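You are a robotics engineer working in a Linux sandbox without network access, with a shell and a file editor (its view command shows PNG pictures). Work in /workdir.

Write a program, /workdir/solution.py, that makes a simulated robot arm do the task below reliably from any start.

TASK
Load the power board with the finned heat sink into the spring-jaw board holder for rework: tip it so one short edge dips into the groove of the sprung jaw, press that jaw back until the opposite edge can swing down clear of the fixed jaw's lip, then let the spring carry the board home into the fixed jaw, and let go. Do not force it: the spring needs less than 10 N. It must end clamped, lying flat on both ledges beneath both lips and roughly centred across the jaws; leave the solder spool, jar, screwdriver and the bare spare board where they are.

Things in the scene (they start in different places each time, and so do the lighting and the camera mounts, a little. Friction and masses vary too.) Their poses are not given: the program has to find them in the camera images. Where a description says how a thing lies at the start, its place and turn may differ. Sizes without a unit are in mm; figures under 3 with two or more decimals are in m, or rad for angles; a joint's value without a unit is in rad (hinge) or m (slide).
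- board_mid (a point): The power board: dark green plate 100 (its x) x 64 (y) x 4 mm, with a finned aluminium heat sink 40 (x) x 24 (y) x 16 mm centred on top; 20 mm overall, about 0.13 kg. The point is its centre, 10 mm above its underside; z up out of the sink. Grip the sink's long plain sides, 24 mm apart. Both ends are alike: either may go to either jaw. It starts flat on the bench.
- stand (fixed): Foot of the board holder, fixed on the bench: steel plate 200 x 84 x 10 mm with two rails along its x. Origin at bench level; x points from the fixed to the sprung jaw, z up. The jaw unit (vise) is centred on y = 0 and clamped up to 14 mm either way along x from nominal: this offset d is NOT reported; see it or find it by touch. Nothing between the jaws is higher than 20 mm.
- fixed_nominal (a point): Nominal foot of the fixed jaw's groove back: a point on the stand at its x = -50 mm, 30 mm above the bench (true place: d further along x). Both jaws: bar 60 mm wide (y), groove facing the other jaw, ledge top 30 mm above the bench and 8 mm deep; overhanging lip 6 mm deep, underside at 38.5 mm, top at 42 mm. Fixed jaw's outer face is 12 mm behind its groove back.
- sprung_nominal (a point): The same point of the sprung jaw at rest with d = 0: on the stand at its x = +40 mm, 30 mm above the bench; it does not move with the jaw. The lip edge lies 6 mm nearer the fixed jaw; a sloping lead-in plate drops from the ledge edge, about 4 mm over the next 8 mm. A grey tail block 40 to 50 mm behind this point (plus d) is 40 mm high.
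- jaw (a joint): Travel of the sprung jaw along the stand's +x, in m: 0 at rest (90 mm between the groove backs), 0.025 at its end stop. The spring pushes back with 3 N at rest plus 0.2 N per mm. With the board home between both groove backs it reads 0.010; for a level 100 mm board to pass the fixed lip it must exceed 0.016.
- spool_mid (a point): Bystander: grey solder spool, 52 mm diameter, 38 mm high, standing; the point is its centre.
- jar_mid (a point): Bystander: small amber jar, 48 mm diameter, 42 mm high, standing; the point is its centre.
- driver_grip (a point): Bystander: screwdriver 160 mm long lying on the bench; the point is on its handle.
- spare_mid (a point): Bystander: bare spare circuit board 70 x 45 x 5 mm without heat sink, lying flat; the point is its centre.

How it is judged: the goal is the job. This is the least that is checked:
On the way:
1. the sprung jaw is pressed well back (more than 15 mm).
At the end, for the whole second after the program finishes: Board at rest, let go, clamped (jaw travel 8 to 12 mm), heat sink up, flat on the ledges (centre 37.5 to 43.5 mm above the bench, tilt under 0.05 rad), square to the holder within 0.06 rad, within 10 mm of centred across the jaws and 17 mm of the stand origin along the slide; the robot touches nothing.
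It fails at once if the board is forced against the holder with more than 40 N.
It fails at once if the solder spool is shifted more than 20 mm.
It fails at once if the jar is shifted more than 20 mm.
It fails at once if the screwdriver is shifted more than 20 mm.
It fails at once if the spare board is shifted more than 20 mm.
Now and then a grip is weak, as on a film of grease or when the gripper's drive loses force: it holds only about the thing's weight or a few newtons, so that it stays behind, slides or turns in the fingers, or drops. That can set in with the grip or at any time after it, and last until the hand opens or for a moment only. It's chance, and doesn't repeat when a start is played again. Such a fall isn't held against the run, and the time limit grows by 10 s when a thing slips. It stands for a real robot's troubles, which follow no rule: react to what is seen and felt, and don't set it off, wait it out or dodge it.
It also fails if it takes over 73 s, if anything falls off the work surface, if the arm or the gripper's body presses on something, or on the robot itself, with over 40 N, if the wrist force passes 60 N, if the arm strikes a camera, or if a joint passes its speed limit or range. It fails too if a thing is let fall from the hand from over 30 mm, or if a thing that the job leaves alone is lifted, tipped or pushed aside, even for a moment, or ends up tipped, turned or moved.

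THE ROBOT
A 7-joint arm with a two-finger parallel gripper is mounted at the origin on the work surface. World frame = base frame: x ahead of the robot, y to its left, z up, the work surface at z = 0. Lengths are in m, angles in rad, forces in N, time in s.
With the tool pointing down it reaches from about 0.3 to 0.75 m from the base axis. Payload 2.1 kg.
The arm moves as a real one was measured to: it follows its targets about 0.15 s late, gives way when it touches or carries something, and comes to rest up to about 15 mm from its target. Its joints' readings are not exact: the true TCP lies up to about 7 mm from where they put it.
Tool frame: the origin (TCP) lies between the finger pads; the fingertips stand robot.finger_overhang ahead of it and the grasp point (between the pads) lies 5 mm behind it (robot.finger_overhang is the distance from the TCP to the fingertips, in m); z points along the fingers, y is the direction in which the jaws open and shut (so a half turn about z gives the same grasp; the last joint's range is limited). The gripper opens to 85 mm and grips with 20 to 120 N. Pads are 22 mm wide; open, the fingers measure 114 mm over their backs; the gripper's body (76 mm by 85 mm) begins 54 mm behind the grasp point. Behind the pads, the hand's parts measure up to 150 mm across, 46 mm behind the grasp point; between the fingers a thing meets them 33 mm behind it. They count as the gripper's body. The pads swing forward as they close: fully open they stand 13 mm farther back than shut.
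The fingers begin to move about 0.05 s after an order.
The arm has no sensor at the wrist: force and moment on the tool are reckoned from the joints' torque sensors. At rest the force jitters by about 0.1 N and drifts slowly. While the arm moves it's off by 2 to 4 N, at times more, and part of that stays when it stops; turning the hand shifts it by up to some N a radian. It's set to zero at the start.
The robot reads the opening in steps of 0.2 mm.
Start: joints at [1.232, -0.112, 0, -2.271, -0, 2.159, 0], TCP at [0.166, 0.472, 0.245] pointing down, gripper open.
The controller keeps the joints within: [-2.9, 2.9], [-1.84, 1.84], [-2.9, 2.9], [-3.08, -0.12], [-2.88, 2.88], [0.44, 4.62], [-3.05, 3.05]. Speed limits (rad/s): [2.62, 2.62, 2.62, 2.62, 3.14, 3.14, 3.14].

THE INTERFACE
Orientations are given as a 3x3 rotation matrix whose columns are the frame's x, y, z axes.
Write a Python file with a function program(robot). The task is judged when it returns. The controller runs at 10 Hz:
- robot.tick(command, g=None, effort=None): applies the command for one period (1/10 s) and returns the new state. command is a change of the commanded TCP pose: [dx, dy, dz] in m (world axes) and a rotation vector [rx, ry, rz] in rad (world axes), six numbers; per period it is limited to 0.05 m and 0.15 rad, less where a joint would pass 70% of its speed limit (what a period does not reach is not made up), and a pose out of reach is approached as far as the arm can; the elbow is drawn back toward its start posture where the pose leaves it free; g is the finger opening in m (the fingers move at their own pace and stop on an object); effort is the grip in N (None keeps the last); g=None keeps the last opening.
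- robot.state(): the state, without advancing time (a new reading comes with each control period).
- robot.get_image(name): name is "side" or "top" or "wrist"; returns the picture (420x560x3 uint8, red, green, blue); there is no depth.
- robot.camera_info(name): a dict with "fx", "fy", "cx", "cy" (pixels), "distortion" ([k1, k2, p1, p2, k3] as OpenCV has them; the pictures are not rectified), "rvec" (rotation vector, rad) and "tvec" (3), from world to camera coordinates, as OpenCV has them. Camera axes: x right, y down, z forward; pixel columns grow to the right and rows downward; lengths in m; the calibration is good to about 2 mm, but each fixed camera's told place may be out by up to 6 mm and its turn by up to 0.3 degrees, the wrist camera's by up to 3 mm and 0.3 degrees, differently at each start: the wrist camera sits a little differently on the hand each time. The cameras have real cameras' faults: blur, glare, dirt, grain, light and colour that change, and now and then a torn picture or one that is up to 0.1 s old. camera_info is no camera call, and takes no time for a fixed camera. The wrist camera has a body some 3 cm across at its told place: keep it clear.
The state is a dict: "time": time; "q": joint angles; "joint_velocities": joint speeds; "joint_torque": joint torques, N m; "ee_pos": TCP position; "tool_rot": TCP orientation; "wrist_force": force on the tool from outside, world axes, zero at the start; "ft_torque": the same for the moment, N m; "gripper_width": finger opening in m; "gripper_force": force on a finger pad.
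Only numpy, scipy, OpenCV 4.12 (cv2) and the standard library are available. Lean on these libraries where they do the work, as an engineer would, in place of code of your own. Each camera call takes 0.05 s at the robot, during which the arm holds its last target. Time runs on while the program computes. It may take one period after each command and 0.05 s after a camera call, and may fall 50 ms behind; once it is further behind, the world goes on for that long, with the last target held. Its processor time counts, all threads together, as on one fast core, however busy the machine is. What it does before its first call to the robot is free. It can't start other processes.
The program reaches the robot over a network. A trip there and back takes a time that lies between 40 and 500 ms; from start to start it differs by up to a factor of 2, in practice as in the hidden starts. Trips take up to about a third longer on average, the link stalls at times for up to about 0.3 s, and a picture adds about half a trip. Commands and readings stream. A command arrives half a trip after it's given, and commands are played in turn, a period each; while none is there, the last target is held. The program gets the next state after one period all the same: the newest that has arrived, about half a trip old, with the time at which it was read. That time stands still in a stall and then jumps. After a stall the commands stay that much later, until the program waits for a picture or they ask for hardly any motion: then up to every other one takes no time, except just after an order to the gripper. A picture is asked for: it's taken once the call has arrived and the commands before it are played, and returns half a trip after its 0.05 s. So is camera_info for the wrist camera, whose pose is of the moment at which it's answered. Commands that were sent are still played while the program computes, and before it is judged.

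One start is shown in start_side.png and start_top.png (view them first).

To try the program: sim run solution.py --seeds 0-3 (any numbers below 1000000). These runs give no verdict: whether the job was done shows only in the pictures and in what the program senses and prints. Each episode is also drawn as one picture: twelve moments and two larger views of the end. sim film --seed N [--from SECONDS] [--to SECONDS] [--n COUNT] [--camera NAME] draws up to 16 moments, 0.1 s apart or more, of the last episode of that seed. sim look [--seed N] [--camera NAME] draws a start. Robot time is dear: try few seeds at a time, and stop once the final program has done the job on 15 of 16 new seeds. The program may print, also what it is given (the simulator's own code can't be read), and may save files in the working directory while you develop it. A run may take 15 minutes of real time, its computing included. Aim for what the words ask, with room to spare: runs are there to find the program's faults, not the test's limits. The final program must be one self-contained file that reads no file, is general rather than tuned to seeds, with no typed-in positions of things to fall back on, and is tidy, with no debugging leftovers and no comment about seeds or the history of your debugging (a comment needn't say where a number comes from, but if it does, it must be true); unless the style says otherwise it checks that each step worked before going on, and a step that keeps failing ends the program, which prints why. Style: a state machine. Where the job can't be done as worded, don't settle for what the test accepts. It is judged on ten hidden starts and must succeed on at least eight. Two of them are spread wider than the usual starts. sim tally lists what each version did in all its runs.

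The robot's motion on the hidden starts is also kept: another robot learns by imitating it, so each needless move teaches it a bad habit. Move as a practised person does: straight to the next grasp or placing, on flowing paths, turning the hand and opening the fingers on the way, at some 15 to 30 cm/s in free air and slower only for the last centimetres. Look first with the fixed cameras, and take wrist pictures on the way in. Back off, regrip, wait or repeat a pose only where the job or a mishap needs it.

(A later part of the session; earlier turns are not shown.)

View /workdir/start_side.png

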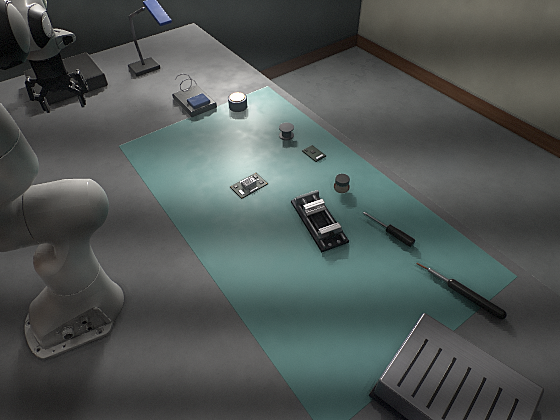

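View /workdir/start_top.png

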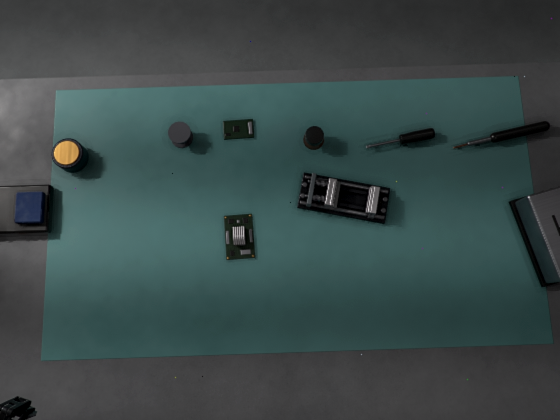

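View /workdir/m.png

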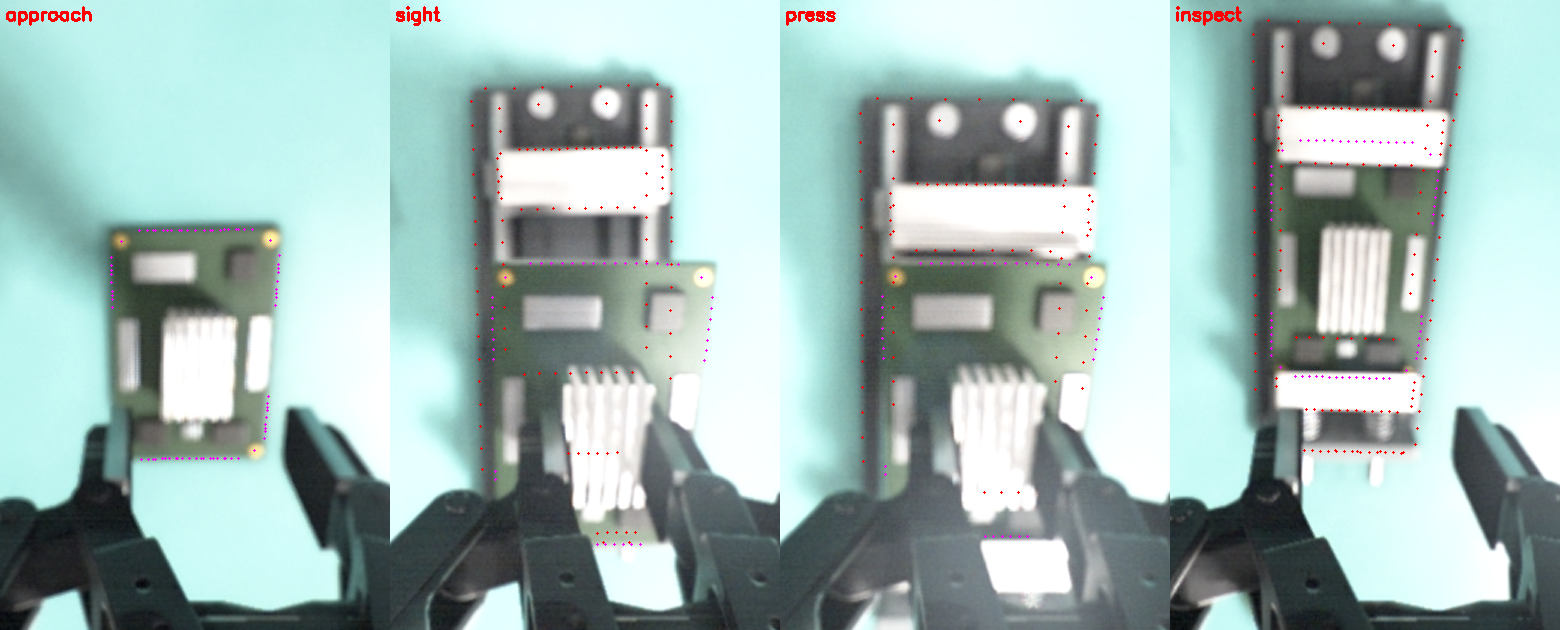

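View /workdir/pics/film_5_0.png

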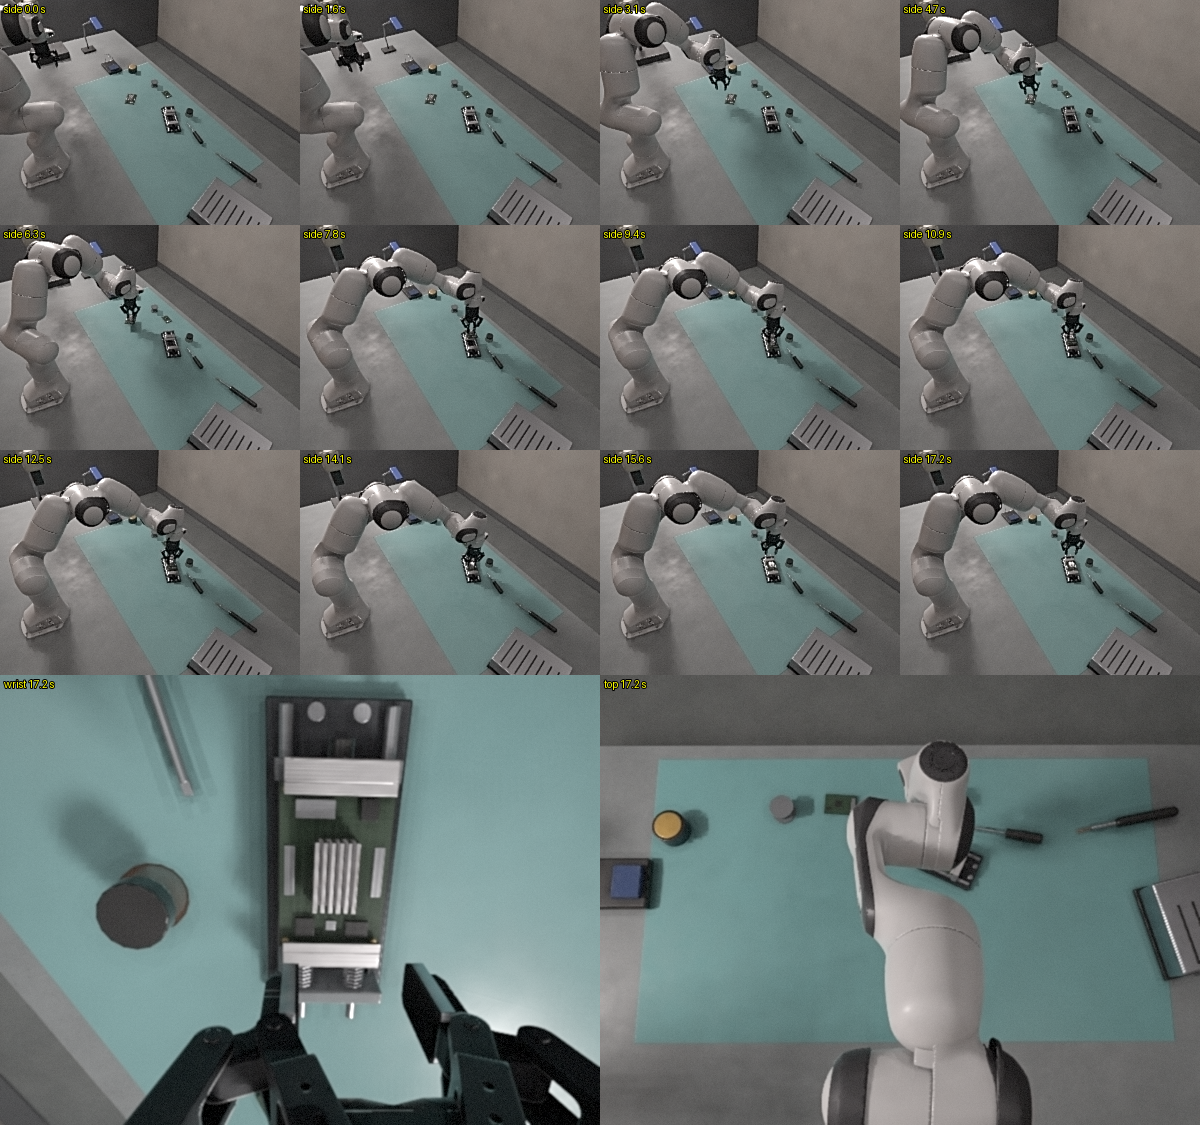

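```bash
cd /workdir; python3 - <<'E'
s=open('solution.py').read()
def rep(a,b):
    global s
    assert s.count(a)==1,(s.count(a),a)
    s=s.replace(a,b)
rep('''        trip = np.clip(robot.state()["time"] - self.state["time"], 0.15, 0.4)
        self.lag = int(round((trip + 0.14) / TICK))
''','''        self.lag = 4.0                              # periods from an order to the reading that shows it
        self.read_at = -1.0
''')
rep('''        self.last_time = self.state["time"]
''','')
a=s.index("    last_time = -1.0");b=s.index("        error = heading.T @")
s=s[:a]+'''    def correction(self, heading):
        """A share of the error that earlier corrections, still on their way, will not remove."""
        if self.state["time"] <= self.read_at:
            return np.zeros(6)
        self.read_at, steered = self.state["time"], self.hand @ STEERED
        early, (aim, bias), late = (self.past[max(0, len(self.past) - 1 - round(self.lag) + i)] for i in (-1, 0, 1))
        speed = np.abs(gap(late[0], early[0])) / (2 * TICK)
        if norm(speed[:3]) > 0.15:  # at speed, the place along the path tells the lag
            behind = np.argmin([norm((T - steered)[:3, 3]) for T, _ in self.past[::-1]])
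            self.lag += 0.3 * (np.clip(behind, 2, 9) - self.lag)
'''+s[b:]
rep("gap(aim, self.hand @ STEERED) - (self","gap(aim, steered) - (self")
a=s.index("class Job:")
s=s[:a]+'''class Job:
    def __init__(self, robot):
        self.robot, self.arm = robot, Arm(robot)
        self.board = self.holder = None     # world poses
        self.offset = self.travel = 0.0     # of the vise on the stand, and of the sprung jaw when last seen
        self.grip = GRIP                    # the board in the hand
        self.on_bench, self.slipped = True, False
        self.visits = Counter()
        self.fruitless_searches = 0

    def run(self):
        state, reason = self.locate, "time is up"
        while state:
            self.visits[state] += 1
            if self.visits[state] > TRIES or self.arm.state["time"] > TIME_LIMIT:
                print(f"Giving up at '{state.__name__}': {reason}.")
                return
            try:
                state = state()
            except Mishap as mishap:
                self.arm.brake()
                state, reason = mishap.args
                print(f"{self.arm.state['time']:.1f} s: {reason}; next: {state.__name__}.")
        print("The board is clamped in the holder.")

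    # ---- geometry and senses

    def nose_at(self, x, z, pitch):
        """The hand pose that puts the held board's nose there, in the holder's middle plane."""
        return self.holder @ pose(x, 0, z, pitch=pitch) @ inv(self.grip @ NOSE)

    def held(self, end):
        """Where an end of the held board is now, in the holder's frame."""
        return coords(inv(self.holder) @ self.arm.hand @ self.grip @ end)

    def grasp_pose(self):
        """Of the two ways to grip the board, the one that the wrist can reach with least turning in all."""
        def turning(board):
            yaw = unwound(board)[3]
            to_holder = abs(unwound(self.holder)[3] - yaw)
            return 0.5 * abs(yaw - self.arm.ref[3]) + to_holder + 10 * (abs(twist(board)) > 2.7)
        self.board = min(self.board, self.board @ HALF_TURN, key=turning)
        return self.board @ inv(GRIP)

    def watch_grip(self):
        if self.arm.state["gripper_width"] < 16 * MM:
            self.board = self.arm.hand @ self.grip
            raise Mishap(self.search, "the board slipped from the fingers")

    def watch_contact(self):
        self.watch_grip()
        if norm(self.arm.force) > 20:
            raise Mishap(self.set_down, "the board met more resistance than the spring gives")

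    def hiders_of_board(self, T, _):
        return sink_boxes(T) + jaw_boxes(self.holder, self.travel)

    def see_board_in_hand(self, view):
        """Updates the grip from a picture and notes if the board has moved in the fingers."""
        hand, pads = self.arm.hand, pose(z=14 * MM)

        def hiders(T, _):
            return sink_boxes(T) + jaw_boxes(self.holder, np.clip((inv(self.holder) @ T @ NOSE)[0, 3], 0, 25 * MM))

        def fit(turn, spread):
            return view.fit(BOARD, hand @ self.grip @ pads @ pose(pitch=turn) @ inv(pads), spread, hiders)

        seen = fit(0, (3, 3, 2, 8, 5, 10))
        if seen.found < 0.8:
            loose = best_of(fit(turn, (12, 3, 6, 8, 120, 15)) for turn in (-0.45, -0.2, 0, 0.2))
            seen = loose if loose.found > seen.found + 0.1 else seen
        if seen.found < GOOD_FIT:
            return False
        shift = coords(inv(hand @ self.grip) @ seen.T)
        self.slipped = norm(shift[[0, 2]]) > 6 * MM or abs(shift[4]) > 0.08
        self.grip = inv(hand) @ seen.T
        return True

    def see_holder(self, view, board, spread, travel=0.0):
        hiders = board_boxes(board)
        return view.fit(HOLDER, self.holder, spread, lambda T, t: hiders + jaw_boxes(T, t), self.offset, travel)

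    def see_loose_board(self, view):
        """Finds the board, lying anyhow on the bench or the holder; names the state that picks it up, if any."""
        seen = best_of(view.fit(BOARD, T @ pose(z=-4 * MM), (6, 6, 10, 200, 200, 100), self.hiders_of_board)
                       for height in (4 * MM, 22 * MM, 40 * MM)
                       for T in view.search(BOARD_PLAN, self.board[:3, 3], (0.2, 0.2), height, 1))
        if seen.found < GOOD_FIT:
            return None
        self.board, self.fruitless_searches = seen.T, 0
        self.on_bench = seen.T[2, 3] - self.holder[2, 3] < 6 * MM and seen.T[2, 2] > np.cos(0.1)
        if self.on_bench:
            self.board = pose(*coords(seen.T)[:4])
        x, y, z, yaw, _, _ = coords(inv(self.grasp_pose()) @ self.arm.hand)
        return self.grasp if np.hypot(x, y) < 50 * MM and z < 80 * MM and abs(yaw) < 0.3 else self.approach

    # ---- the states

    def locate(self):
        """Finds the board and the holder with the top camera."""
        info = self.robot.camera_info("top")
        view = View(self.robot.get_image("top"), info, inv(rigid(info["rvec"], info["tvec"])))
        board, holder = find_board(view), find_holder(view)
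        if min(board.found, holder.found) < GOOD_FIT:
            raise Mishap(self.locate, "the top camera does not show both the board and the holder")
        self.board, self.holder, self.offset = board.T, holder.T, holder.offset
        return self.approach

    def approach(self):
        """Moves above the board and measures it with the wrist camera."""
        arm = self.arm
        arm.opening = OPEN
        arm.go(self.grasp_pose() @ pose(z=50 * MM), 0.6)
        view = arm.look()
        if self.on_bench:
            seen = view.fit(BOARD_ON_MAT, self.board, (9, 9, 4, 6, 6, 60), self.hiders_of_board)
        else:
            seen = view.fit(BOARD, self.board, (6, 6, 6, 100, 100, 60), self.hiders_of_board)
        if seen.found < GOOD_FIT:
            raise Mishap(self.search, "the board is not where it was seen")
        if self.visits[self.approach] == 1:  # the top camera's error is much the same at the holder
            self.holder = pose(*(seen.T - self.board)[:3, 3]) @ self.holder
        self.board = seen.T
        return self.grasp

    def grasp(self):
        """Comes down over the heat sink and closes on it."""
        arm, goal = self.arm, self.grasp_pose()
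        arm.go(goal @ pose(z=(inv(goal) @ arm.goal)[2, 3]), 0.4, blend=0.75)
        arm.go(goal, 0.8)
        if not arm.until(lambda: np.all(np.abs(coords(inv(goal) @ arm.hand)[:3]) < (5 * MM, 6 * MM, 6 * MM)), 2.0):
            raise Mishap(self.search, "the hand did not get down to the heat sink")
        arm.opening = 0.0
        arm.until(lambda: arm.state["gripper_width"] < 25 * MM, 1.2)
        if not 18 * MM < arm.state["gripper_width"] < 27 * MM:
            raise Mishap(self.search, "the fingers did not close on the heat sink")
        x, _, z, _, pitch, _ = coords(inv(arm.hand) @ self.board)
        self.grip, self.slipped = pose(x, 0, z, pitch=pitch), False  # the pads square and centre the board
        arm.watch = self.watch_grip
        x, y, z, yaw, _, _ = self.held(NOSE)
        if -18 * MM < x < 25 * MM and abs(y) < 20 * MM and 24 * MM < z < 36 * MM and abs(yaw) < 0.25:
            arm.tare, arm.watch = arm.state["wrist_force"], self.watch_contact  # it already lies at the groove
            return self.press
        return self.carry

    def carry(self):
        """Lifts the board and carries it, tipped, to where the camera sees the fixed jaw behind it."""
        arm = self.arm
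        for end, lip, way_out in ((TAIL, -84 * MM, 1), (NOSE, self.travel - 6 * MM, -1)):
            x, y, z = self.held(end)[:3]
            depth = way_out * (lip - x)
            if -2 * MM < depth < 10 * MM and abs(y) < 60 * MM and 24 * MM < z < 37 * MM:  # beneath a lip
                arm.go(self.holder @ pose(way_out * (depth + 5 * MM)) @ inv(self.holder) @ arm.goal, 0.5)
        arm.go(pose(z=max(65 * MM - self.board[2, 3], 40 * MM)) @ arm.goal, 0.7, blend=0.6)
        arm.go(self.nose_at(28 * MM, 60 * MM, TIPPED), 1.2)
        return self.sight

    def sight(self):
        """Measures the holder and the board in the hand from one picture."""
        arm = self.arm
        view = arm.look()
        self.watch_grip()
        board_seen = self.see_board_in_hand(view)
        seen = best_of(self.see_holder(view, arm.hand @ self.grip, (reach, reach, 2.5, 4, 4, 25, 4))
                       for reach in (7, 14)[:self.visits[self.sight]])
        if seen.found < GOOD_FIT or not (board_seen or self.visits[self.sight] > 1):
            raise Mishap(self.sight, "the picture does not show both the holder and the board in the hand")
        self.holder, self.offset, self.travel = seen.T, seen.offset, 0.0
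        arm.tare, arm.watch = arm.state["wrist_force"], self.watch_contact
        return self.dip

    def dip(self):
        """Lowers the nose in front of the sprung lip and onto the lead-in."""
        arm = self.arm
        arm.go(self.nose_at(-15 * MM, 60 * MM, TIPPED), 0.8, blend=0.55)
        arm.go(self.nose_at(-15 * MM, LEDGE, TIPPED), 0.8, blend=0.25)
        arm.slack = ON_LEDGE
        arm.go(self.nose_at(-4 * MM, LEDGE, TIPPED), 0.6, blend=0.2, push=(0, REST))
        if not arm.until(lambda: self.held(NOSE)[2] < 35 * MM, 1.0):
            raise Mishap(self.set_down, "the nose did not get down to the groove")
        if self.slipped:
            raise Mishap(self.set_down, "the board has moved in the fingers")
        return self.press

    def press(self):
        """Presses the sprung jaw back and sees that the tail is clear of the fixed lip."""
        arm = self.arm
        arm.slack = ON_LEDGE
        x, _, _, _, pitch, _ = self.held(NOSE)
        if self.held(TAIL)[2] > LIP_TOP - 3 * MM and x < 15 * MM:
            arm.go(self.nose_at(max(x, 0), LEDGE, TIPPED - 0.02), 0.4, blend=0.5, push=(spring(0), REST))
            pitch = 0.19
        arm.go(self.nose_at(PRESSED, LEDGE, pitch), 1.0, push=(spring(PRESSED), REST))
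        arm.until(lambda: self.held(NOSE)[0] > PRESSED - 7 * MM, 1.5)
        view = arm.look()
        self.watch_grip()
        if not self.see_board_in_hand(view) and self.spring_force() < spring(0):
            raise Mishap(self.set_down, "the board is neither seen nor felt to press the jaw")
        seen = self.see_holder(view, arm.hand @ self.grip, (4, 3, 1.5, 3, 3, 10, 2), PRESSED)
        if seen.found > GOOD_FIT:
            self.holder = seen.T
        x, _, z = self.held(NOSE)[:3]
        if self.slipped and x < CLEAR:
            raise Mishap(self.set_down, "the board slid in the fingers")
        if z > 36 * MM:
            raise Mishap(self.set_down, "the nose is not in the groove")
        if x < CLEAR:
            arm.go(self.nose_at(PRESSED, LEDGE, pitch), 0.4, push=(spring(PRESSED), REST))
            if not arm.until(lambda: self.held(NOSE)[0] > CLEAR, 1.5):
                raise Mishap(self.set_down, "the jaw does not go back far enough")
        return self.swing

    def spring_force(self):
        return -self.holder[:3, 0] @ self.arm.force

    def swing(self):
        """Swings the tail down about the nose, to the height of the fixed groove."""
        arm = self.arm
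        arm.go(self.nose_at(PRESSED, LEDGE, 0.055), 0.9, push=(spring(PRESSED), REST))
        if not arm.until(lambda: self.held(TAIL)[2] < LIP_TOP - 1.5 * MM, 1.2):
            raise Mishap(self.press, "the tail did not pass the fixed lip")
        return self.ease_home

    def ease_home(self):
        """Yields to the spring until the tail is in the fixed groove, and seats the board on both ledges."""
        arm = self.arm
        arm.go(self.nose_at(HOME, LEDGE, 0.0), 0.8, blend=0.4, push=(spring(HOME), REST))
        arm.slack = CLAMPED
        arm.go(self.nose_at(HOME, LEDGE - 1 * MM, -0.01), 0.6, push=(0, REST))
        if not arm.until(lambda: self.held(NOSE)[0] < HOME + 3.5 * MM and self.held(TAIL)[2] < LEDGE + 4 * MM, 1.5):
            raise Mishap(self.press, "the tail did not enter the fixed groove")
        return self.release

    def set_down(self):
        """Lets the spring relax and rests the board on the holder, to grip it afresh."""
        arm = self.arm
        arm.watch, arm.slack = None, CLAMPED
        x, _, z, _, pitch, _ = self.held(NOSE)
        if self.held(TAIL)[2] > LIP_TOP:
            x, z = min(x, -2 * MM), np.clip(z, LEDGE, LIP_TOP)
            pitch = (LIP_TOP + 1 * MM - z) / (x + 84 * MM)
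        arm.go(self.nose_at(x, z, pitch), 0.8)
        return self.release

    def release(self):
        """Opens the fingers."""
        arm = self.arm
        self.board = arm.hand @ self.grip
        arm.watch, arm.opening = None, OPEN
        arm.go(arm.goal, 0.3)
        if not arm.until(lambda: arm.state["gripper_width"] > 27 * MM, 1.5):
            raise Mishap(self.release, "the fingers do not open")
        return self.inspect

    def inspect(self):
        """Draws back and sees whether the jaw stands at its clamping travel, with the board centred in the grooves."""
        arm = self.arm
        arm.slack = FREE
        above = self.holder @ pose(-15 * MM, 0, 115 * MM)
        arm.go(pose(z=above[2, 3] - arm.goal[2, 3]) @ arm.goal, 0.7, blend=0.6)
        arm.go(above, 0.6)
        view = arm.look()
        seated = pose(HOME, 0, LEDGE) @ TAIL
        holder = best_of(self.see_holder(view, self.holder @ seated, (4, 4, 2, 3, 3, 10, 2, 4), travel)
                         for travel in (0, HOME, CLEAR))
        if holder.found < GOOD_FIT:
            raise Mishap(self.inspect, "the holder cannot be made out")
        self.holder, self.travel = holder.T, max(holder.travel, 0)
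        board = view.fit(BOARD, self.holder @ seated, (1, 5, 1.5, 5, 10, 30), self.hiders_of_board)
        _, y, z, yaw, _, _ = coords(inv(self.holder) @ board.T)
        if (abs(self.travel - HOME) < 3 * MM and board.found > GOOD_FIT
                and abs(y) < 8 * MM and abs(z - LEDGE) < 5 * MM and abs(yaw) < 0.05):
            return None
        raise Mishap(self.see_loose_board(view) or self.search, "the board is not seated in the holder")

    def search(self):
        """Opens the hand and looks for the board from above where it was last known to be, higher each time."""
        arm = self.arm
        arm.watch, arm.slack, arm.opening = None, FREE, OPEN
        above = pose(*self.board[:2, 3], 0.14 + 0.07 * self.fruitless_searches, arm.ref[3]) @ pose(30 * MM)
        arm.go(pose(z=above[2, 3] - arm.goal[2, 3]) @ arm.goal, 0.7, blend=0.6)
        arm.go(above, 0.7)
        state = self.see_loose_board(arm.look())
        if not state:
            self.fruitless_searches += 1
            raise Mishap(self.search, "the board is nowhere to be seen with its heat sink up")
        return state


def program(robot):
    Job(robot).run()
'''
rep('''PRESSED = 21 * MM       # jaw travel for the swing: between the 16 mm needed and the end stop
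HOME = 10 * MM
''','''PRESSED = 21 * MM       # jaw travel for the swing: between the 16 mm needed and the end stop
CLEAR = 18 * MM         # the least travel at which the swing is begun
HOME = 10 * MM
REST = 1.5              # N with which the nose rests on the ledge
''')
open('solution.py','w').write(s)
E
cat solution.py wrap.txt > dev.py; sim run dev.py --seeds 1-4; python3 show.py f 1 2 3 4 | grep -v locate
```

View /workdir/m.png

```text
seed 1: ran (16.53 s, 0.17 s of it while the program computed)
  peaks (forces smoothed over 0.04 s; joint_speed as a share of its limit): {'wrist_N': 8.66, 'joint_speed': 0.29}
  printed:
    The board is clamped in the holder.
    log 2 lag 3.0130020809782523 locate@0.0 approach@0.0 grasp@3.9 carry@5.5 sight@7.5 dip@8.0 press@9.5 swing@11.2 ease_home@12.3 release@13.4 inspect@13.8
seed 2: ran (57.24 s, 1.01 s of it while the program computed)
  peaks (forces smoothed over 0.04 s; joint_speed as a share of its limit): {'wrist_N': 34.01, 'joint_speed': 0.81}
  printed:
    17.0 s: the tail did not enter the fixed groove; next: press.
    22.1 s: the tail did not enter the fixed groove; next: press.
    25.8 s: the board met more resistance than the spring gives; next: set_down.
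    28.6 s: the board is not seated in the holder; next: search.
    37.9 s: the board has moved in the fingers; next: set_down.
    40.7 s: the board is not seated in the holder; next: approach.
    42.3 s: the board is not where it was seen; next: search.
    48.8 s: the fingers did not close on the heat sink; next: search.
    50.5 s: the board is nowhere to be seen with its heat sink up; next: search.
    52.2 s: the board is nowhere to be seen with its heat sink up; next: search.
    55.8 s: the board is not where it was seen; next: search.
    Giving up at 'search': the board is not where it was seen.
    log 4 lag 8.340213212394193 locate@0.0 approach@0.0 grasp@4.1 carry@6.4 sight@8.8 dip@9.4 press@10.9 swing@13.5 ease_home@14.4 press@17.0 swing@18.6 ease_home@19.5 press@22.1 swing@23.8 ease_home@24.8 set_down@25.8 release@26.6 inspect@27.1 search@28.6 approach@30.3 grasp@31.6 carry@34.1 sight@35.6 dip@36.3 set_down@37.9 release@38.7 inspect@39.2 approach@40.7 search@42.3 approach@44.0 grasp@46.9 search@48.8 search@50.5 search@52.2 approach@53.9
seed 3: ran (16.91 s, 0.3 s of it while the program computed)
  peaks (forces smoothed over 0.04 s; joint_speed as a share of its limit): {'wrist_N': 9.15, 'joint_speed': 0.4}
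  printed:
    The board is clamped in the holder.
    log 1 lag 4.0 locate@0.0 approach@0.0 grasp@3.8 carry@5.4 sight@7.3 dip@7.9 press@9.5 swing@11.3 ease_home@12.5 release@13.6 inspect@14.0
seed 4: ran (16.91 s, 0.47 s of it while the program computed)
  peaks (forces smoothed over 0.04 s; joint_speed as a share of its limit): {'wrist_N': 17.41, 'joint_speed': 0.46}
  printed:
    The board is clamped in the holder.
    log 3 lag 3.0034643493671336 locate@0.0 approach@0.0 grasp@4.3 carry@5.9 sight@8.1 dip@8.5 press@10.0 swing@11.7 ease_home@12.7 release@13.8 inspect@14.1
seed 1 drawn, picture: /workdir/pics/film_9_1.png
seed 2 drawn, picture: /workdir/pics/film_9_2.png
seed 3 drawn, picture: /workdir/pics/film_9_3.png
seed 4 drawn, picture: /workdir/pics/film_9_4.png
4 run
== log 1
  approach BOARD_ON_MAT v 11 d [ 4.   2.7 -3.3  2.9 -3.8 -2. ] [0. 0.] 0.84 inhand [  4.3   4.2 -71.3   1.2 -10.1   5.1]
  sight BOARD v 6 d [ 2.3  1.5  1.  -1.5 -1.7 -0.2] [0. 0.] 0.77 inhand [ -1.3   1.5 -21.6  -1.5   3.7  -0.2]
  sight BOARD v 6 d [ -1.3   1.8   4.2   0.3 282.3   0.2] [0. 0.] 0.7 inhand [  -0.5    1.8  -18.     0.3 -162.4    0.1]
  sight BOARD v 6 d [  0.2   1.7   0.7  -1.1 159.3  -0.3] [0. 0.] 0.91 inhand [ -0.8   1.7 -21.5  -1.1 -35.3  -0.1]
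  sight BOARD v 6 d [  2.8   1.7   1.1  -1.  -38.4  -0.2] [0. 0.] 0.89 inhand [ -0.8   1.7 -21.5  -1.  -33.1  -0.2]
  sight BOARD v 6 d [   5.1    1.5    0.3   -4.3 -174.2   -0.2] [0. 0.] 0.8 inhand [ -1.3   1.5 -23.   -4.2  31.2  -1.1]
  sight HOLDER v 6 d [-5.8  2.4  1.4  8.   0.6 -0. ] [-15.5   0. ] 0.9
  press BOARD v 0 d [-0.4  0.1  1.   2.   0.   0. ] [0. 0.] 0.82 inhand [ -1.2   1.7 -20.5   1.  -35.3  -0.2]
  press HOLDER v 0 d [ 0.2  2.1 -1.5 -2.5  0.3  0.4] [-15.7  21. ] 0.78
  inspect HOLDER v 1 d [-0.6  0.8  1.2 -9.1 -0.1 -0.7] [-14.7   9.6] 0.89
  inspect HOLDER v 1 d [-0.6  0.9  1.  -9.  -0.2 -0.7] [-14.8   9.9] 0.87
  inspect HOLDER v 1 d [-0.7  0.9  0.9 -8.9 -0.2 -0.7] [-14.9  10.1] 0.87
  inspect BOARD v 1 d [-0.2 -2.6  2.6  4.3  3.2  1. ] [0. 0.] 0.94 inhand [-28.   -4.2 -82.6  -8.6   3.7  -6.4]
== log 2
  approach BOARD_ON_MAT v 11 d [ -4.2 -13.   -2.7   3.   -0.4   0.8] [0. 0.] 0.79 inhand [ -6.5 -10.3 -70.4   9.9   5.6   6.7]
  sight BOARD v 20 d [-0.9 -0.9  1.4  4.1 -3.4  0.4] [0. 0.] 0.93 inhand [ -1.3  -0.9 -21.    4.1  -3.5   0.4]
  sight HOLDER v 20 d [ 2.9  2.4 -0.3 13.6  0.1  0.1] [-8.8  0. ] 0.77
  press BOARD v 0 d [-0.   0.7 -0.5 -0.   0.1 -0.2] [0. 0.] 0.95 inhand [ -1.3  -0.1 -21.5   4.   -3.4   0.1]
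  press HOLDER v 0 d [-0.7  2.  -1.  -0.7  0.3 -0.1] [-9.1 21. ] 0.68
  inspect HOLDER v 2 d [ -1.2   1.1   0.5 -10.7  -0.1   0.1] [-8.4  8.3] 0.78
  inspect HOLDER v 2 d [ -1.3   1.1   0.5 -10.6  -0.1   0.1] [-8.5  8.6] 0.78
  inspect HOLDER v 2 d [ -1.3   1.1   0.4 -10.5  -0.2   0. ] [-8.5  8.7] 0.78
  inspect BOARD v 2 d [  0.    2.5  -1.  -13.1  -2.4  -0.2] [0. 0.] 1.0 inhand [-33.2  -0.6 -86.5 -36.4  12.5  -1.2]
== log 3
  approach BOARD_ON_MAT v 1 d [-5.6 -1.  -7.  17.  -0.5  0.2] [0. 0.] 0.85 inhand [ -6.1   0.3 -74.2  23.3   4.3  -1.4]
  sight BOARD v 26 d [-5.3  1.5  2.5 -0.5 -1.   0.1] [0. 0.] 0.91 inhand [ -5.    1.5 -23.8  -0.5  -2.2   0.1]
  sight HOLDER v 26 d [-2.  -2.2  2.7  7.6 -0.1 -0.1] [-1.5  0. ] 0.8
  press BOARD v 1 d [-0.6 -0.2  0.2 -2.7 -0.1 -0.4] [0. 0.] 0.9 inhand [ -5.7   1.3 -23.6  -3.2  -2.2  -0.3]
  press HOLDER v 1 d [-1.9  1.4  0.5  4.9  0.6  0.1] [-1.2 21. ] 0.79
  inspect HOLDER v 1 d [-0.6 -0.8  0.3 -8.2 -0.5 -0.9] [-0.4  8.8] 0.88
  inspect HOLDER v 1 d [-0.6 -0.8  0.2 -8.1 -0.6 -0.8] [-0.4  9. ] 0.87
  inspect HOLDER v 1 d [-0.7 -0.8  0.  -8.2 -0.7 -0.8] [-0.4  9.2] 0.88
  inspect BOARD v 1 d [ 0.  -0.8  2.2  0.4  2.5  0.4] [0. 0.] 1.0 inhand [-30.1  -2.8 -86.5 -21.8  10.2   2.8]
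== log 4
  approach BOARD_ON_MAT v 7 d [-1.   1.9 -3.9  9.1 -0.4 -0.6] [0. 0.] 0.88 inhand [ -7.2   3.4 -71.1   2.   18.5   6.3]
  sight BOARD v 2 d [ 0.1  1.8  3.3 -3.4 -3.9 -0.3] [0. 0.] 0.91 inhand [ -1.8   1.8 -20.5  -3.4  -5.   -0.3]
  sight HOLDER v 2 d [-5.7  1.2  1.1 -4.1 -0.9 -0.5] [-1.1  0. ] 0.81
  press BOARD v 0 d [-0.2 -0.  -4.5  0.5 -0.9 -2.3] [0. 0.] 0.98 inhand [ -2.    1.8 -25.   -2.9  -6.   -2.6]
  press HOLDER v 0 d [ 1.   1.7 -0.5  6.7 -0.2  0.5] [-1.7 21. ] 0.84
  press BOARD v 0 d [ 0.7  0.6 -1.   1.2 -1.8 -1.1] [0. 0.] 0.89 inhand [ -1.3   2.4 -26.   -1.7  -7.8  -3.7]
  press HOLDER v 0 d [ 0.7  1.  -0.8 -0.6  0.2  0.1] [-0.7 21. ] 0.81
  press BOARD v 0 d [ 4.1 -0.4 -1.  -3.9 -0.  -1. ] [0. 0.] 0.66 inhand [  2.8   2.  -27.   -5.6  -7.9  -4.7]
  press BOARD v 0 d [  1.    0.1   6.6  -1.3 105.9   0.3] [0. 0.] 0.71 inhand [   2.7    2.5  -18.2   -1.8 -351.9   -3. ]
  press BOARD v 0 d [  2.1   0.1  -0.1  -3.3 102.8  -0.4] [0. 0.] 0.71 inhand [   3.6    2.5  -25.4   -4.7 -105.    -3.5]
  press BOARD v 0 d [  3.8  -0.5  -2.8 -10.8  52.9  -1.4] [0. 0.] 0.76 inhand [  2.5   1.8 -28.8 -12.7  45.1  -5. ]
  press BOARD v 0 d [  5.9  -1.1  -1.6  -6.2 -91.1  -0.4] [0. 0.] 0.74 inhand [  1.4   1.2 -28.5  -8.4 101.1  -5.3]
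  press HOLDER v 0 d [-0.   0.3  0.   2.9  0.5  0.5] [-0.9 21. ] 0.76
  inspect HOLDER v 1 d [-2.1 -0.4  2.5 -2.3 -1.  -0.4] [-1.5 -8.7] 0.72
  inspect HOLDER v 1 d [-2.  -0.3  2.9 -1.6 -1.  -0.5] [-1.4 15.7] 0.86
  inspect HOLDER v 1 d [-2.  -0.3  2.7 -1.5 -1.  -0.5] [-1.4 16. ] 0.86
  inspect BOARD v 1 d [ 0.3  3.9 -2.  11.5 -0.5 -0.6] [0. 0.] 0.45 inhand [-21.3  -2.8 -91.9  -3.4  -2.4  -1.1]
  inspect BOARD v 1 d [0. 0. 0. 0. 0. 0.] [0. 0.] 0.0 inhand [  236.1   -96.9  -118.3 -1218.7    -0.7     0.3]
  inspect BOARD v 1 d [-0. -0.  0.  0.  0.  0.] [0. 0.] 0.0 inhand [ 182.2  -31.5 -100.4  744.8   -0.1   -0.8]
  inspect BOARD v 1 d [  -0.2   -1.3  -12.1   59.  -143.2 -264.4] [0. 0.] 0.41 inhand [ -84.7   -2.9  -94.6   18.5 -143.8 -265. ]
  search BOARD v 2 d [ -0.4   3.   -2.6  23.9 -90.1 253.2] [0. 0.] 0.74 inhand [ -33.1    5.1 -142.9   -7.3  -90.   255.7]
  search BOARD v 2 d [  4.9  -1.2   3.7  28.7 -80.1 108.5] [0. 0.] 0.92 inhand [ -33.1    3.  -118.6   -2.4  -80.1  111. ]
  search BOARD v 2 d [0. 0. 0. 0. 0. 0.] [0. 0.] 0.0 inhand [  216.6   -91.9  -104.6 -1209.      2.3     0.9]
  approach BOARD v 17 d [  2.6  -1.1  -3.8   9.    3.5 -72.1] [0. 0.] 0.7 inhand [  7.7   2.3 -69.7  20.6  -8.5 -71.5]
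  sight BOARD v 138 d [-5.4  2.   5.6 -0.8  1.1  2.1] [0. 0.] 0.82 inhand [ -6.3   2.  -20.1  -0.8   1.    2.1]
  sight HOLDER v 138 d [ 0.  -3.8  3.7  0.6  0.7 -0.2] [-1.1 -0. ] 0.84
  sight HOLDER v 138 d [ 0.  -3.8  3.6  0.5  0.7 -0.2] [-1.2  0. ] 0.84
  inspect HOLDER v 1 d [ 0.6  2.8 -3.  -3.9 -0.3 -0.8] [-1.3 -0.6] 0.74
  inspect HOLDER v 1 d [ 0.6  2.7 -2.8 -4.4 -0.2 -0.7] [-1.4 20.8] 0.66
  inspect HOLDER v 1 d [ 0.6  2.7 -2.9 -4.3 -0.2 -0.6] [-1.4 21.1] 0.66
  inspect BOARD v 1 d [-0.  -1.3 -0.6 -1.5  0.5 -0.1] [0. 0.] 0.5 inhand [-26.1  -0.4 -90.6  -2.6   4.5   0.9]
  inspect BOARD v 1 d [  0.9  -0.1  -1.8  98.1  75.9 229.2] [0. 0.] 0.38 inhand [ 120.7 -104.3 -122.  1645.7   73.4  234. ]
  inspect BOARD v 1 d [0. 0. 0. 0. 0. 0.] [0. 0.] 0.0 inhand [ 193.6  -94.3 -102.5 1809.    -3.2    4.3]
  inspect BOARD v 1 d [  2.    2.6   4.  -19.3  92.5 -60.6] [0. 0.] 0.59 inhand [148.7  49.8 -80.  350.2  96.5 -56.9]
  approach BOARD v 21 d [  0.6  11.2   3.4  11.8 -25.5  56.3] [0. 0.] 0.3 inhand [ -0.9   9.9 -67.2   9.6 -27.2  50.9]
  search BOARD v 2 d [  16.    -4.4    9.8 -144.7 -136.9 -270.9] [0. 0.] 0.7 inhand [   37.4  -205.7  -129.9 -1688.8  -125.7  -270.3]
  search BOARD v 2 d [   9.9   -1.9    4.1 -152.9 -173.2 -319.4] [0. 0.] 0.86 inhand [   31.6  -199.9  -117.4 -1697.1  -162.   -318.9]
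  search BOARD v 2 d [  2.6  -3.5  -9.3 -72.7  16.3 -33.7] [0. 0.] 0.67 inhand [   21.9  -192.9  -112.8 -1616.8    27.4   -32.3]
  approach BOARD v 3 d [  8.5   3.6   8.   41.1 -37.7 110. ] [0. 0.] 0.56 inhand [  6.2  -0.4 -62.   28.2 -26.  102.7]
  search BOARD v 64 d [ -2.9   0.4  -2.1  36.9 -51.9 552.3] [0. 0.] 0.42 inhand [ -32.7  -42.5 -144.  1714.5  -82.5  573.7]
  search BOARD v 64 d [   6.5   -5.3  -19.4 -194.8   -6.9  110. ] [0. 0.] 0.47 inhand [ -11.6   18.7 -142.3   44.6   17.3  138.2]
  search BOARD v 64 d [   8.3   -6.5  -17.8 -164.4  -56.3  479.3] [0. 0.] 0.41 inhand [ -13.1   16.9 -122.6   73.5  -32.9  508.3]
  search BOARD v 1 d [  -8.2   -4.7  -22.3  -36.9 -258.1  214.1] [0. 0.] 0.49 inhand [ -67.6    4.2 -231.1 3078.4 -254.3  212.6]
  search BOARD v 1 d [  -6.1   -2.2  -18.5 -138.8 -326.2  403. ] [0. 0.] 0.43 inhand [ -70.2    5.8 -209.3 2976.7 -322.5  401.1]
  search BOARD v 1 d [ -4.8   0.1 -27.5 -72.7 -87.2 464.7] [0. 0.] 0.43 inhand [ -75.6    3.  -200.3 3042.4  -83.5  463.1]
  search BOARD v 3 d [ -1.4   0.7  -0.4 -10.2  47.4 495.7] [0. 0.] 0.58 inhand [ -73.    -2.6 -275.  3103.8   33.   505.7]
  search BOARD v 3 d [  0.2   0.1  -8.2 -49.9  -4.4 526.5] [0. 0.] 0.53 inhand [ -74.4   -1.9 -264.8 3063.6  -18.4  537. ]
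  search BOARD v 3 d [ -2.9   1.4 -21.9   0.4  78.4 562. ] [0. 0.] 0.57 inhand [ -75.2   -3.6 -260.5 3114.8   63.8  571.8]
  approach BOARD v 1127 d [  2.9 -12.1 -15.3 -85.7   8.5  10.6] [0. 0.] 0.32 inhand [ -16.6  -28.1 -104.4  -82.4  160.1 -140.3]
```

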